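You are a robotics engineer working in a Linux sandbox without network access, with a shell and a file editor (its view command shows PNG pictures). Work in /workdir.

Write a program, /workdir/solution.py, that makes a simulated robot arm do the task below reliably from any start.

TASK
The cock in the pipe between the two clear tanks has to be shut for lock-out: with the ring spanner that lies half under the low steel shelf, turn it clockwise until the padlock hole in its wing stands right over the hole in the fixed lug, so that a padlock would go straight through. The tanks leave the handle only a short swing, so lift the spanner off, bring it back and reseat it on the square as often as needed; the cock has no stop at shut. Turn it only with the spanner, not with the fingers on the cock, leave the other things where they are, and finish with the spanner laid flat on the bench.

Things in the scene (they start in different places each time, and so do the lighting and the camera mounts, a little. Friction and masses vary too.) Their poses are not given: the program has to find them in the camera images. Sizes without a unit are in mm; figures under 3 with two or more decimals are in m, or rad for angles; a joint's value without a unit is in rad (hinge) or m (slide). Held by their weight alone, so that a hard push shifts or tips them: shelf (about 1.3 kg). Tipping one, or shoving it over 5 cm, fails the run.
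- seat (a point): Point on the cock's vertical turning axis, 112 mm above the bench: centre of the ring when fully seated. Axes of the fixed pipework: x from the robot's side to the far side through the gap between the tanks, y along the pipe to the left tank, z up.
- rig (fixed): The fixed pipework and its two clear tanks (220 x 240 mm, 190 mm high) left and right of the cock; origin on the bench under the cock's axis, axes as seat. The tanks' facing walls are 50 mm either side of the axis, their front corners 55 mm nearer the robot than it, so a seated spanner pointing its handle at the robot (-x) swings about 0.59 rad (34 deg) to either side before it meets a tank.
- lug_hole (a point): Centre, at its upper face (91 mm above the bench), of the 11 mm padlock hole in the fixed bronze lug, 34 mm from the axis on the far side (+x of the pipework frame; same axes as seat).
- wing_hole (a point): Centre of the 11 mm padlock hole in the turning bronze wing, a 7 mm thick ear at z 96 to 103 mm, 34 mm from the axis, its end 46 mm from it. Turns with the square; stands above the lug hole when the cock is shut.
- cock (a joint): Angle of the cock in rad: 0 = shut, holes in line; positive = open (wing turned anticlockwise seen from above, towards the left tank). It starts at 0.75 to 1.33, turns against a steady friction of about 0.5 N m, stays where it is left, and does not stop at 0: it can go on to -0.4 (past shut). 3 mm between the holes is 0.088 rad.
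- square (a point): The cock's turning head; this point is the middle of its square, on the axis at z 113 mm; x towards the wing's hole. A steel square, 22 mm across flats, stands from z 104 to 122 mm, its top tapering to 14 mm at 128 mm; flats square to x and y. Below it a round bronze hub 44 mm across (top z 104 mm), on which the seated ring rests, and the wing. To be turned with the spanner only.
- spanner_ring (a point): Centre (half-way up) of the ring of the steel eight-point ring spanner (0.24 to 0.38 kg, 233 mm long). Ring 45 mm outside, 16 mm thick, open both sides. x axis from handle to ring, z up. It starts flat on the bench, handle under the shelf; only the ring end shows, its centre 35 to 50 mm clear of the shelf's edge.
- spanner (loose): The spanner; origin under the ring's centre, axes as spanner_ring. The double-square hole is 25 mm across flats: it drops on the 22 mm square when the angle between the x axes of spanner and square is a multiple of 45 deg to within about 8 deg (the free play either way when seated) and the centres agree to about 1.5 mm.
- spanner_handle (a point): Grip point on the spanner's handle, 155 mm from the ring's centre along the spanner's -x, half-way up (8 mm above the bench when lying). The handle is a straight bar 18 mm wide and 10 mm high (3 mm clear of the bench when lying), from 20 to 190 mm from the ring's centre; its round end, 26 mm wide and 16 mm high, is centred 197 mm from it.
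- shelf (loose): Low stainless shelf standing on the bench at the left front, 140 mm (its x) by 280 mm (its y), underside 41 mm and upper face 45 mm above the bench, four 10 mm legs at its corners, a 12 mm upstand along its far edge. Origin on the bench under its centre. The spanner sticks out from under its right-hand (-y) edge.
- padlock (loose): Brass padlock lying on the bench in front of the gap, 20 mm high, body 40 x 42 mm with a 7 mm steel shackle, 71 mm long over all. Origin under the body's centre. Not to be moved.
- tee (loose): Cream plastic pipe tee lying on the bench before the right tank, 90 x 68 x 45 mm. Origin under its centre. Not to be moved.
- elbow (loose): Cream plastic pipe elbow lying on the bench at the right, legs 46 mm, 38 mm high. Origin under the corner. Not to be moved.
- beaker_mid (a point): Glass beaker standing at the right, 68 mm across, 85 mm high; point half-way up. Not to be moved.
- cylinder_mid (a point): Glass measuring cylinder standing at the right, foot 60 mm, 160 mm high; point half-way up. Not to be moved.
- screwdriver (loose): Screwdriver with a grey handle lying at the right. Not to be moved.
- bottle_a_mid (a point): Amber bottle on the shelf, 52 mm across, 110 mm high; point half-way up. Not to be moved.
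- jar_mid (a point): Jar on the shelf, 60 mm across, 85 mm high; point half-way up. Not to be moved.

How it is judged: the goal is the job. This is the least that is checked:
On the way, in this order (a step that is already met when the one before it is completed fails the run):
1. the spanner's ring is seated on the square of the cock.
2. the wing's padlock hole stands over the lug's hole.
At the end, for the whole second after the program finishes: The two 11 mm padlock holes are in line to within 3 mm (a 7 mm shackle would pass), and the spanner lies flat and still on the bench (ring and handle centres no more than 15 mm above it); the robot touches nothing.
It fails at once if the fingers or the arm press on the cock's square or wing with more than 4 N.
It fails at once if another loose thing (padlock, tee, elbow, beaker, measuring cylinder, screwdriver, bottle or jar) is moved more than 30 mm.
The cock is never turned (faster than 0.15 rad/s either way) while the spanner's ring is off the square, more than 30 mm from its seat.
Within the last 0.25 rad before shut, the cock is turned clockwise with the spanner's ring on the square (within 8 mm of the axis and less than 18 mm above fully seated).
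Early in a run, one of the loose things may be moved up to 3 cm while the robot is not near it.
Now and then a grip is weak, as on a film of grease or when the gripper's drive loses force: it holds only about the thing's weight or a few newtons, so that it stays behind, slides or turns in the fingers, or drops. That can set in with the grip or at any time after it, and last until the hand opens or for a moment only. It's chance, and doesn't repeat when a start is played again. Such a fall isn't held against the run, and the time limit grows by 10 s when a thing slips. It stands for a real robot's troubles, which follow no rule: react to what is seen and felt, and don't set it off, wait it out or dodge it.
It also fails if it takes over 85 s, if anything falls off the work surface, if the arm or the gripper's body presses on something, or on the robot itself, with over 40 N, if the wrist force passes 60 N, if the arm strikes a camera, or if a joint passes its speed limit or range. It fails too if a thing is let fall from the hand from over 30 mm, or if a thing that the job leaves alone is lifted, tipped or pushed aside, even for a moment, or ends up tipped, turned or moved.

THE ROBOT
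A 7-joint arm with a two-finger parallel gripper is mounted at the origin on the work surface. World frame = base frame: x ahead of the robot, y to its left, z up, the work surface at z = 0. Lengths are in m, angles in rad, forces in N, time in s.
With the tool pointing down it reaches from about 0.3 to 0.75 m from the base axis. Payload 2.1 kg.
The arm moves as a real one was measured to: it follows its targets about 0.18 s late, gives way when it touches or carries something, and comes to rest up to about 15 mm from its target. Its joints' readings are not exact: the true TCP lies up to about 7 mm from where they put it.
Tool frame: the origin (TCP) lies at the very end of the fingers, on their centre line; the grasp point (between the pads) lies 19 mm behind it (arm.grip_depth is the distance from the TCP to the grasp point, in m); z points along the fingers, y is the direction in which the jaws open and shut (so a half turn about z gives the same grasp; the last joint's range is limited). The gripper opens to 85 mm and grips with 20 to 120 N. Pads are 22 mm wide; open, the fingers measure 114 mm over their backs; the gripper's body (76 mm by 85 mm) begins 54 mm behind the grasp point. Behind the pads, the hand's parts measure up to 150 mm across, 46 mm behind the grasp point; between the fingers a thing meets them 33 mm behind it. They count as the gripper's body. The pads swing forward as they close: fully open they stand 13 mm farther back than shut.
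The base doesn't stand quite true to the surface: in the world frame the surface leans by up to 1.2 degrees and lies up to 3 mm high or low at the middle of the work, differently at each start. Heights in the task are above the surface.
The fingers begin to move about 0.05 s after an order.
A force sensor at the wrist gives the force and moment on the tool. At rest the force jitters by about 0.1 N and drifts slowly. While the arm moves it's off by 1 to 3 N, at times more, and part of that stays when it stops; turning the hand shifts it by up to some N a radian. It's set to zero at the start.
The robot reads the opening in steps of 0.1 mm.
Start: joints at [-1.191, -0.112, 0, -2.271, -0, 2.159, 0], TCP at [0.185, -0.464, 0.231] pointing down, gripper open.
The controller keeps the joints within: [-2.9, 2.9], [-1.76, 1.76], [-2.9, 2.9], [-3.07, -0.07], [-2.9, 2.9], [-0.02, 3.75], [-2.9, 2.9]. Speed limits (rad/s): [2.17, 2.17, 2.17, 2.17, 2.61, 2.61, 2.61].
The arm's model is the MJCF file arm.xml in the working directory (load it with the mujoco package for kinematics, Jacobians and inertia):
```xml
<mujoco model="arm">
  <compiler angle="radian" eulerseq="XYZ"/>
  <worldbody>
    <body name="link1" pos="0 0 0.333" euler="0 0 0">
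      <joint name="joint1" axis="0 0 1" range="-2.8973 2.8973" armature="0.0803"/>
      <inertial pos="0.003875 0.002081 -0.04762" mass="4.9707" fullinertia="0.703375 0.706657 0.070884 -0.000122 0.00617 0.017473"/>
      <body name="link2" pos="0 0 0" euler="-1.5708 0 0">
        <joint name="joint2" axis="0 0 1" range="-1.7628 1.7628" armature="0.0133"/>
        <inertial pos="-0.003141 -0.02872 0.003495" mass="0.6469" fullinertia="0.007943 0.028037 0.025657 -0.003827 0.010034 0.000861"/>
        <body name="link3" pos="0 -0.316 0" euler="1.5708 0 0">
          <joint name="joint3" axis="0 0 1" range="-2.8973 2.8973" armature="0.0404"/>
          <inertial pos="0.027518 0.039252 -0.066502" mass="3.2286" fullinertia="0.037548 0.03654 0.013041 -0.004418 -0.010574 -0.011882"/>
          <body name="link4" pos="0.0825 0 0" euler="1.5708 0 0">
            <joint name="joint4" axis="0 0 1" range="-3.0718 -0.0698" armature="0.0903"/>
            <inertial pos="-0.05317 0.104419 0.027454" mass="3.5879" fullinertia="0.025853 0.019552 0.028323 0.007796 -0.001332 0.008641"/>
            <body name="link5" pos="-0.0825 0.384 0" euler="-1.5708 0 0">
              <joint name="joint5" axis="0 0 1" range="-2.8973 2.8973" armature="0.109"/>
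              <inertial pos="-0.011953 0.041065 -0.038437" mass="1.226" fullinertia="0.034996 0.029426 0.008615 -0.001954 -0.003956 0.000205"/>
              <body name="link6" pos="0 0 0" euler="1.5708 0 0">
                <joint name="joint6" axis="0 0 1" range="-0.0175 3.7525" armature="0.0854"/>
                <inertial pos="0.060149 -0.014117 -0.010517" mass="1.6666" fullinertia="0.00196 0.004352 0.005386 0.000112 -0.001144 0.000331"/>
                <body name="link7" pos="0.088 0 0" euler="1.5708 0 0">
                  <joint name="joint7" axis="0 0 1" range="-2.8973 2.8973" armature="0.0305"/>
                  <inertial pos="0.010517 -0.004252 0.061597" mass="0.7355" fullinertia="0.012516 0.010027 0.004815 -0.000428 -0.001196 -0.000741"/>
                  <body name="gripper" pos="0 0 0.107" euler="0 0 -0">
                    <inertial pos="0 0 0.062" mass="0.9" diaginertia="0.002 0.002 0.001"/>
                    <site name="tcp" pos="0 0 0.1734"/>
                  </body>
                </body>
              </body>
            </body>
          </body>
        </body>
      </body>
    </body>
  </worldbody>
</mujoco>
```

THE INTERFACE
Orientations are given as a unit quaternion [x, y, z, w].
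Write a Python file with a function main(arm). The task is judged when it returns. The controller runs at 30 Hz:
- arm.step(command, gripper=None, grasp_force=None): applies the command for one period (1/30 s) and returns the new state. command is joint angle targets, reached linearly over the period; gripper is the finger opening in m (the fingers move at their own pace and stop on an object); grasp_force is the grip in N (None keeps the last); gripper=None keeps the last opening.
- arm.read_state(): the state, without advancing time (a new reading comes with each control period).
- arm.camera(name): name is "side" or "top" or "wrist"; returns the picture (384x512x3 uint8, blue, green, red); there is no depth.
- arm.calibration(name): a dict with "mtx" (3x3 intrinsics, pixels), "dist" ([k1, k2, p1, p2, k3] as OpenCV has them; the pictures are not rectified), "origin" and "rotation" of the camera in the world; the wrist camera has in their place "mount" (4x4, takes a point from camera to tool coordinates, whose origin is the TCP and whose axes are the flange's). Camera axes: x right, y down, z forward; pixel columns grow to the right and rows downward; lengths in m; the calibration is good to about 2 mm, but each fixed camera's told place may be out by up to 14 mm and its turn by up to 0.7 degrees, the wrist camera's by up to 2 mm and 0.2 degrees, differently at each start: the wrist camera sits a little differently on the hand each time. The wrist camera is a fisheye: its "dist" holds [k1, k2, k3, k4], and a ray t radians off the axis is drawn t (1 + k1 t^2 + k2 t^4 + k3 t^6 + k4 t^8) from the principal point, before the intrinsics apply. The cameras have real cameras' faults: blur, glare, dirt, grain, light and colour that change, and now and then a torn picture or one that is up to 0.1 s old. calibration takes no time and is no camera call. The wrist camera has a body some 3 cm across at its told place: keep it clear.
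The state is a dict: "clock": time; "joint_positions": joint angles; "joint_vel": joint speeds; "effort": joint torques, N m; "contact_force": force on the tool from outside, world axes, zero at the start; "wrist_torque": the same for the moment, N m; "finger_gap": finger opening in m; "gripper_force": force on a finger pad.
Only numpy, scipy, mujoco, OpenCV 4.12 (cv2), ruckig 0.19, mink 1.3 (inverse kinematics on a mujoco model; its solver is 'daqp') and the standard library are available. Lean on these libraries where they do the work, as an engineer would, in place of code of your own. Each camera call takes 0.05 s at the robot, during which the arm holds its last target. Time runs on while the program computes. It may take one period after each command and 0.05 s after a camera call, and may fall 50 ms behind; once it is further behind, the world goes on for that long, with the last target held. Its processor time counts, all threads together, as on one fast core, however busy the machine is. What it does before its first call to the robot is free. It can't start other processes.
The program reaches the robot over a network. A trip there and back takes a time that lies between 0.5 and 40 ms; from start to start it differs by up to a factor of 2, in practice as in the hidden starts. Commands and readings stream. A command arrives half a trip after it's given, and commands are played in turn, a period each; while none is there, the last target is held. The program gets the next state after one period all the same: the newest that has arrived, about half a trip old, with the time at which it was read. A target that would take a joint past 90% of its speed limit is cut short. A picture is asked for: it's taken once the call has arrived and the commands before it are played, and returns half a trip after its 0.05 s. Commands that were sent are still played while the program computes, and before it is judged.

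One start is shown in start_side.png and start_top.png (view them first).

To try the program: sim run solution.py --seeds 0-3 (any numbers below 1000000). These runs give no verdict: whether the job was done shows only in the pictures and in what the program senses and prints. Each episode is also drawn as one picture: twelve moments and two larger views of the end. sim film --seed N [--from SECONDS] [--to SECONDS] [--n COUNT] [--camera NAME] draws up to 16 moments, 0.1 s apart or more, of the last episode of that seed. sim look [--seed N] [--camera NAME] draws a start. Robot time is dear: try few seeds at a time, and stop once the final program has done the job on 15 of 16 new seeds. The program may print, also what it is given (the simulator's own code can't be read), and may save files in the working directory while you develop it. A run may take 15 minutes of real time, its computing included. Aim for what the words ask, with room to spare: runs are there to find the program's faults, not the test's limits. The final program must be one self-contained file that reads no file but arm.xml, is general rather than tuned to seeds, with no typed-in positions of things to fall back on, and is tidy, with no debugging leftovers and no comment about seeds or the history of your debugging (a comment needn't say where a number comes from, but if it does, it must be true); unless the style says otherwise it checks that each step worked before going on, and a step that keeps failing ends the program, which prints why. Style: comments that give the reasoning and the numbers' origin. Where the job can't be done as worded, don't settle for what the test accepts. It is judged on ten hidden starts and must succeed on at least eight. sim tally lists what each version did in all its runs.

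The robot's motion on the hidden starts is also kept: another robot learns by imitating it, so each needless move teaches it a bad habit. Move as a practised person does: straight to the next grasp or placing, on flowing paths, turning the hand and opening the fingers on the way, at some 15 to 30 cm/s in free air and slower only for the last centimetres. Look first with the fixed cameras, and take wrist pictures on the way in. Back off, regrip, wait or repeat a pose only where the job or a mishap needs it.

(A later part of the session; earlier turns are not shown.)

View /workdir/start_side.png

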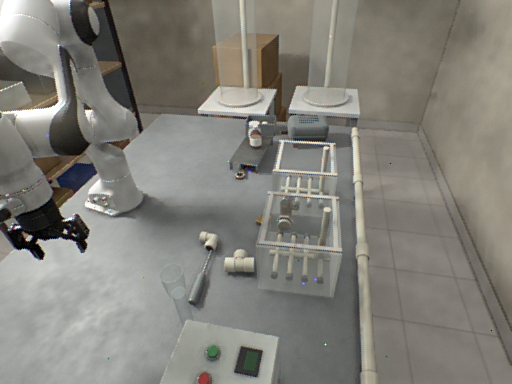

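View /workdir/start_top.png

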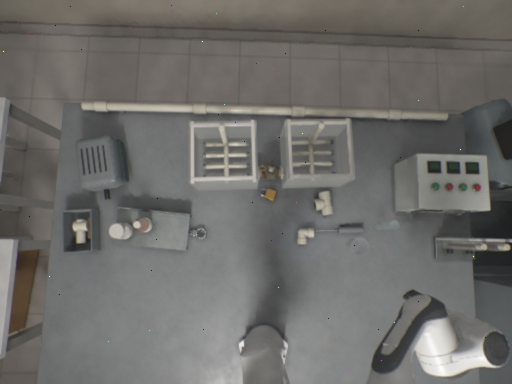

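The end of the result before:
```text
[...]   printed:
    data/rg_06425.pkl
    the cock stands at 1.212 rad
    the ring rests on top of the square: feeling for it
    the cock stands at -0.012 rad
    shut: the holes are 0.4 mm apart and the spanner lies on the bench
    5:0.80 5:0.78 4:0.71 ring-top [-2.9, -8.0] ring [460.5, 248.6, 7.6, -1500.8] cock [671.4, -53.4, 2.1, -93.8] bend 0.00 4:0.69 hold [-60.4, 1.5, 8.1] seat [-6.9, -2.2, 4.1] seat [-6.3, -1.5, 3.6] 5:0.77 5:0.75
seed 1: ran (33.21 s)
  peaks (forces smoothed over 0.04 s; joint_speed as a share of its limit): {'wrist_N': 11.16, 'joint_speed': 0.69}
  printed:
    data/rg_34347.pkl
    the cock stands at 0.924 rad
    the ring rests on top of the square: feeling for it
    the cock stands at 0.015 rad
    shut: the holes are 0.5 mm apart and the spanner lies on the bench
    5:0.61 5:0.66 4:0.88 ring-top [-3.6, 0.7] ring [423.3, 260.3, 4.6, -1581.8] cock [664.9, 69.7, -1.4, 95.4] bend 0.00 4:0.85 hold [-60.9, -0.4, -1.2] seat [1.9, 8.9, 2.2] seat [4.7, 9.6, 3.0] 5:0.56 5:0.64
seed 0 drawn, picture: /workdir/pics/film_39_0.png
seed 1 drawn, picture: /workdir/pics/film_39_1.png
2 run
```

```bash
cd /workdir && grep -n "mark(" solution.py; sim run solution.py --seeds 100-103
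```

```text
seed 100: ran (31.96 s, 0.05 s of it while the program computed)
  peaks (forces smoothed over 0.04 s; joint_speed as a share of its limit): {'wrist_N': 10.47, 'joint_speed': 0.7}
  printed:
    the cock stands at 1.315 rad
    the cock stands at -0.032 rad
    shut: the holes are 1.1 mm apart and the spanner lies on the bench
seed 101: ran (31.96 s, 0.05 s of it while the program computed)
  peaks (forces smoothed over 0.04 s; joint_speed as a share of its limit): {'wrist_N': 9.56, 'joint_speed': 0.72}
  printed:
    the cock stands at 0.913 rad
    the cock stands at -0.019 rad
    shut: the holes are 0.6 mm apart and the spanner lies on the bench
seed 102: ran (31.81 s, 0.06 s of it while the program computed)
  peaks (forces smoothed over 0.04 s; joint_speed as a share of its limit): {'wrist_N': 10.45, 'joint_speed': 0.71}
  printed:
    the cock stands at 1.130 rad
    the cock stands at 0.003 rad
    shut: the holes are 0.1 mm apart and the spanner lies on the bench
seed 103: ran (32.68 s)
  peaks (forces smoothed over 0.04 s; joint_speed as a share of its limit): {'wrist_N': 11.88, 'joint_speed': 0.71}
  printed:
    the cock stands at 1.236 rad
    the cock stands at -0.023 rad
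    shut: the holes are 0.8 mm apart and the spanner lies on the bench
seed 100 drawn, picture: /workdir/pics/film_43_100.png
seed 101 drawn, picture: /workdir/pics/film_43_101.png
seed 102 drawn, picture: /workdir/pics/film_43_102.png
seed 103 drawn, picture: /workdir/pics/film_43_103.png
4 run
```

View /workdir/pics/film_43_100.png

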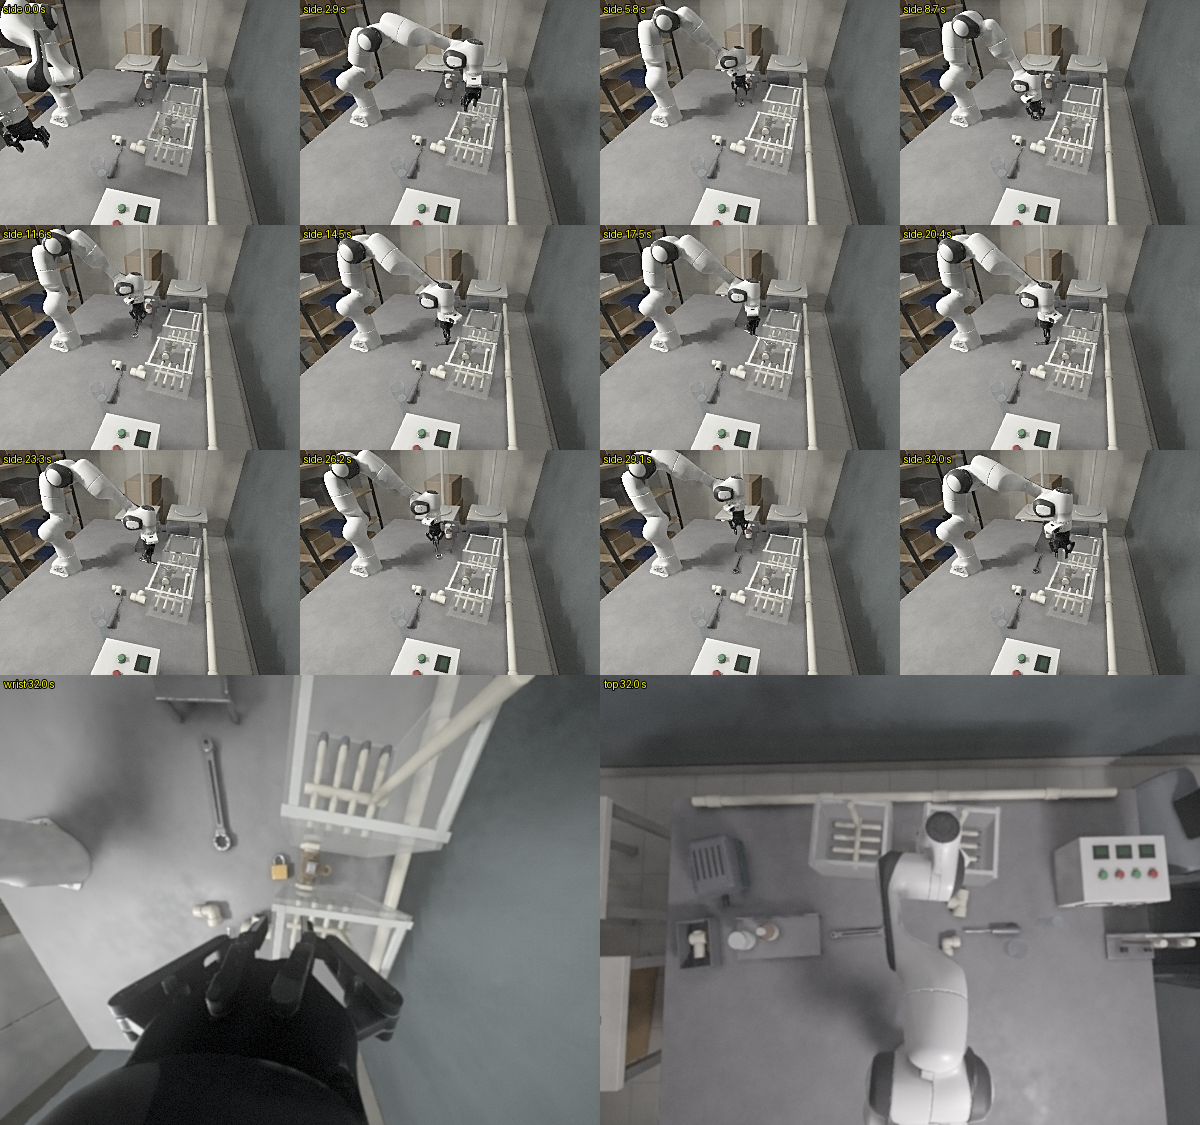

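```bash
cd /workdir && sim run solution.py --seeds 104-109
```

```text
seed 104: ran (30.88 s, 0.06 s of it while the program computed)
  peaks (forces smoothed over 0.04 s; joint_speed as a share of its limit): {'wrist_N': 10.68, 'joint_speed': 0.67}
  printed:
    the cock stands at 0.970 rad
    the cock stands at -0.007 rad
    shut: the holes are 0.2 mm apart and the spanner lies on the bench
seed 105: ran (31.37 s, 0.05 s of it while the program computed)
  peaks (forces smoothed over 0.04 s; joint_speed as a share of its limit): {'wrist_N': 11.29, 'joint_speed': 0.66}
  printed:
    the cock stands at 0.989 rad
    the cock stands at -0.009 rad
    shut: the holes are 0.3 mm apart and the spanner lies on the bench
seed 106: ran (33.07 s, 0.06 s of it while the program computed)
  peaks (forces smoothed over 0.04 s; joint_speed as a share of its limit): {'wrist_N': 13.05, 'joint_speed': 0.72}
  printed:
    the cock stands at 1.300 rad
    the cock stands at 0.032 rad
    shut: the holes are 1.1 mm apart and the spanner lies on the bench
seed 107: ran (31.95 s, 0.06 s of it while the program computed)
  peaks (forces smoothed over 0.04 s; joint_speed as a share of its limit): {'wrist_N': 11.74, 'joint_speed': 0.71}
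  printed:
    the cock stands at 1.047 rad
    the cock stands at -0.008 rad
    shut: the holes are 0.3 mm apart and the spanner lies on the bench
seed 108: ran (31.04 s)
  peaks (forces smoothed over 0.04 s; joint_speed as a share of its limit): {'wrist_N': 12.38, 'joint_speed': 0.69}
  printed:
    the cock stands at 0.904 rad
    the cock stands at 0.018 rad
    shut: the holes are 0.6 mm apart and the spanner lies on the bench
seed 109: ran (31.8 s)
  peaks (forces smoothed over 0.04 s; joint_speed as a share of its limit): {'wrist_N': 11.09, 'joint_speed': 0.65}
  printed:
    the cock stands at 1.130 rad
    the cock stands at -0.016 rad
    shut: the holes are 0.6 mm apart and the spanner lies on the bench
seed 104 drawn, picture: /workdir/pics/film_49_104.png
seed 105 drawn, picture: /workdir/pics/film_49_105.png
seed 106 drawn, picture: /workdir/pics/film_49_106.png
seed 107 drawn, picture: /workdir/pics/film_49_107.png
seed 108 drawn, picture: /workdir/pics/film_49_108.png
seed 109 drawn, picture: /workdir/pics/film_49_109.png
6 run
```

```bash
cd /workdir && sim run solution.py --seeds 110-115; sim tally | tail -2
```

```text
seed 110: ran (31.98 s, 0.06 s of it while the program computed)
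  peaks (forces smoothed over 0.04 s; joint_speed as a share of its limit): {'wrist_N': 12.11, 'joint_speed': 0.7}
  printed:
    the cock stands at 0.872 rad
    the cock stands at 0.017 rad
    shut: the holes are 0.6 mm apart and the spanner lies on the bench
seed 111: ran (32.21 s, 0.06 s of it while the program computed)
  peaks (forces smoothed over 0.04 s; joint_speed as a share of its limit): {'wrist_N': 11.42, 'joint_speed': 0.72}
  printed:
    the cock stands at 1.212 rad
    the cock stands at -0.009 rad
    shut: the holes are 0.3 mm apart and the spanner lies on the bench
seed 112: ran (31.71 s, 0.06 s of it while the program computed)
  peaks (forces smoothed over 0.04 s; joint_speed as a share of its limit): {'wrist_N': 11.15, 'joint_speed': 0.69}
  printed:
    the cock stands at 0.962 rad
    the cock stands at -0.011 rad
    shut: the holes are 0.4 mm apart and the spanner lies on the bench
seed 113: ran (31.87 s, 0.06 s of it while the program computed)
  peaks (forces smoothed over 0.04 s; joint_speed as a share of its limit): {'wrist_N': 11.1, 'joint_speed': 0.72}
  printed:
    the cock stands at 1.010 rad
    the cock stands at 0.026 rad
    shut: the holes are 0.9 mm apart and the spanner lies on the bench
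seed 114: ran (32.14 s)
  peaks (forces smoothed over 0.04 s; joint_speed as a share of its limit): {'wrist_N': 11.21, 'joint_speed': 0.72}
  printed:
    the cock stands at 1.118 rad
    the cock stands at 0.009 rad
    shut: the holes are 0.3 mm apart and the spanner lies on the bench
seed 115: ran (31.15 s)
  peaks (forces smoothed over 0.04 s; joint_speed as a share of its limit): {'wrist_N': 11.24, 'joint_speed': 0.71}
  printed:
    the cock stands at 0.750 rad
    the cock stands at 0.029 rad
    shut: the holes are 1.0 mm apart and the spanner lies on the bench
seed 110 drawn, picture: /workdir/pics/film_55_110.png
seed 111 drawn, picture: /workdir/pics/film_55_111.png
seed 112 drawn, picture: /workdir/pics/film_55_112.png
seed 113 drawn, picture: /workdir/pics/film_55_113.png
seed 114 drawn, picture: /workdir/pics/film_55_114.png
seed 115 drawn, picture: /workdir/pics/film_55_115.png
6 run
version 10, dev/run.py: 2 runs, on seeds 0-1; peak wrist force 11 N, highest fall 0 mm, largest shift of a thing to be left alone 0 mm
version 11, solution.py as it stands: 16 runs, on seeds 100-115; peak wrist force 13 N, highest fall 1 mm, largest shift of a thing to be left alone 0 mm
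```

```bash
cd /workdir && cat > /tmp/m.py <<'E'
import cv2,glob,numpy as np
A=[];B=[]
for s in range(100,116):
    im=cv2.imread(sorted(glob.glob(f'pics/film_*_{s}.png'))[-1]);w=im[675:,:600]
    a=cv2.resize(w[20:290,130:430],(300,270));cv2.putText(a,str(s),(4,18),0,.6,(0,255,255),1);A.append(a)
    b=cv2.resize(w[155:235,275:355],(320,320),interpolation=cv2.INTER_CUBIC).astype(float);b=(255*np.clip(b/np.percentile(b,99),0,1)).astype(np.uint8);cv2.putText(b,str(s),(4,18),0,.6,(0,255,255),1);B.append(b)
for n,T in(('a',A),('b',B)):cv2.imwrite(f'pics/end_{n}.png',np.vstack([np.hstack(T[i:i+4]) for i in range(0,16,4)]))
E
python /tmp/m.py
```

View /workdir/pics/end_a.png

View /workdir/pics/end_b.png

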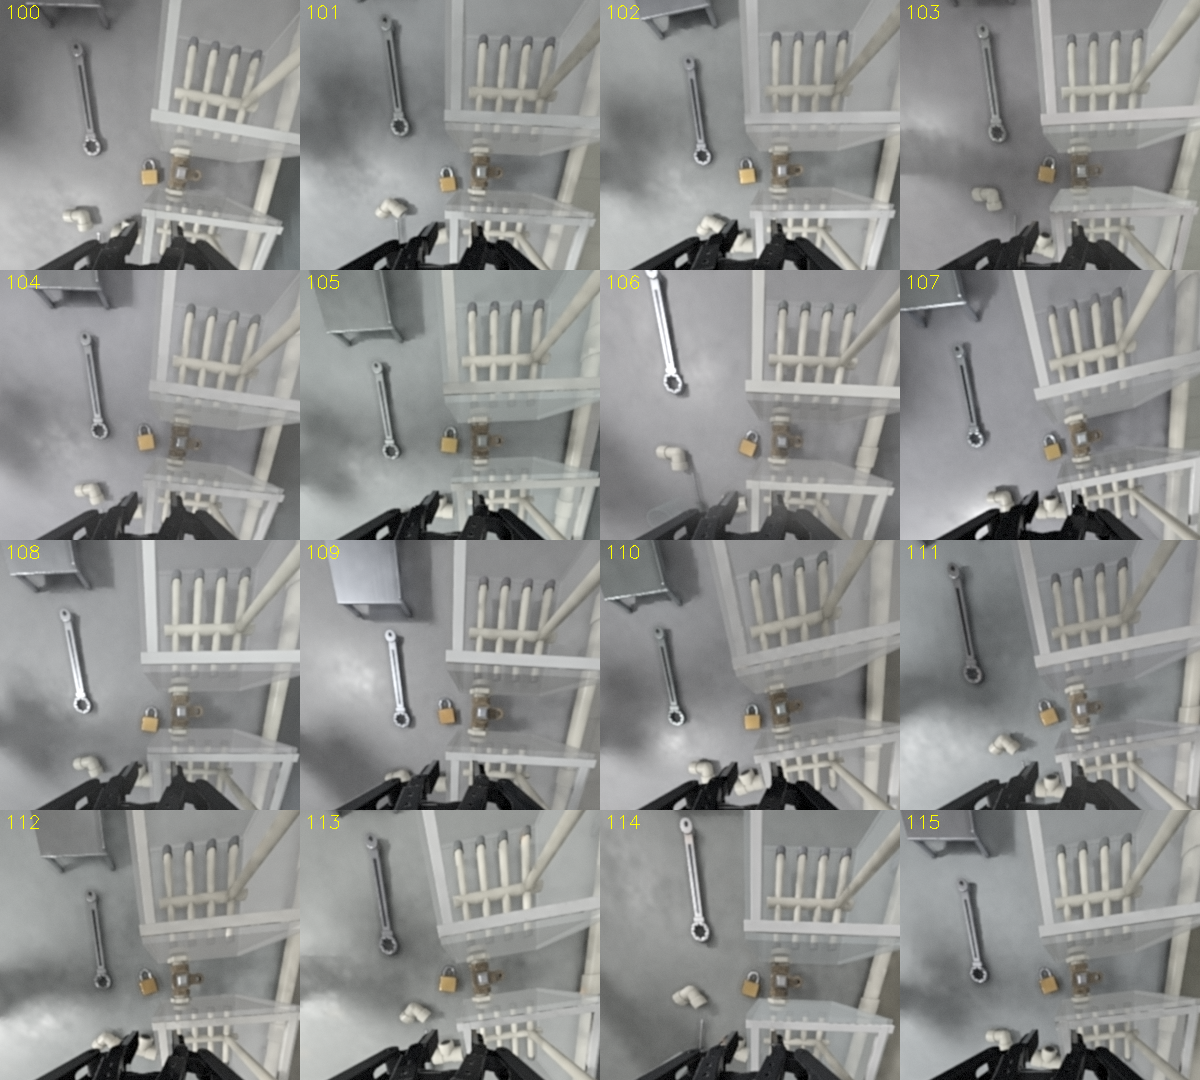

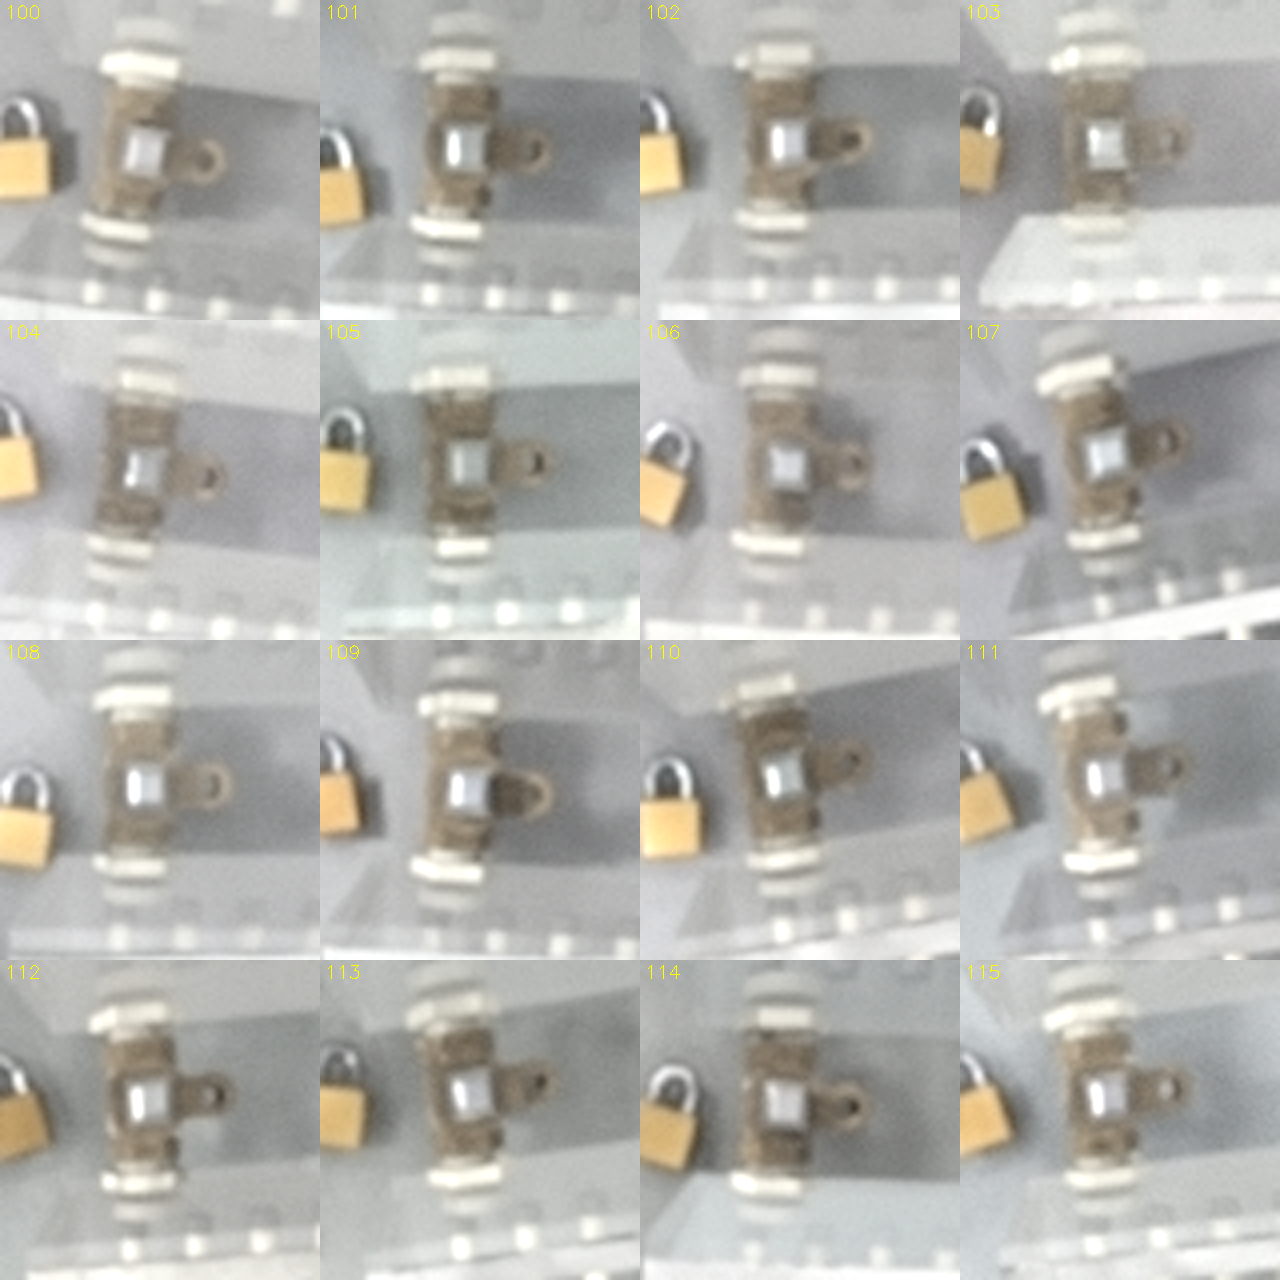

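```bash
cd /workdir && python - <<'E'
import ast,re
s=open('solution.py').read();t=ast.parse(s)
names={n.id for n in ast.walk(t) if isinstance(n,ast.Name) and isinstance(n.ctx,ast.Store)}|{n.name for n in ast.walk(t) if isinstance(n,(ast.FunctionDef,ast.ClassDef))}
print('used once:',[n for n in names if len(re.findall(r'\b'+n+r'\b',s))<2],len(s.splitlines()),'lines')
E
grep -niE "seed|debug|pickle|open\(|TODO" solution.py; sim tally | tail -1
```

```text
used once: ['__call__', 'main'] 1259 lines
version 11, solution.py as it stands: 16 runs, on seeds 100-115; peak wrist force 13 N, highest fall 1 mm, largest shift of a thing to be left alone 0 mm
```

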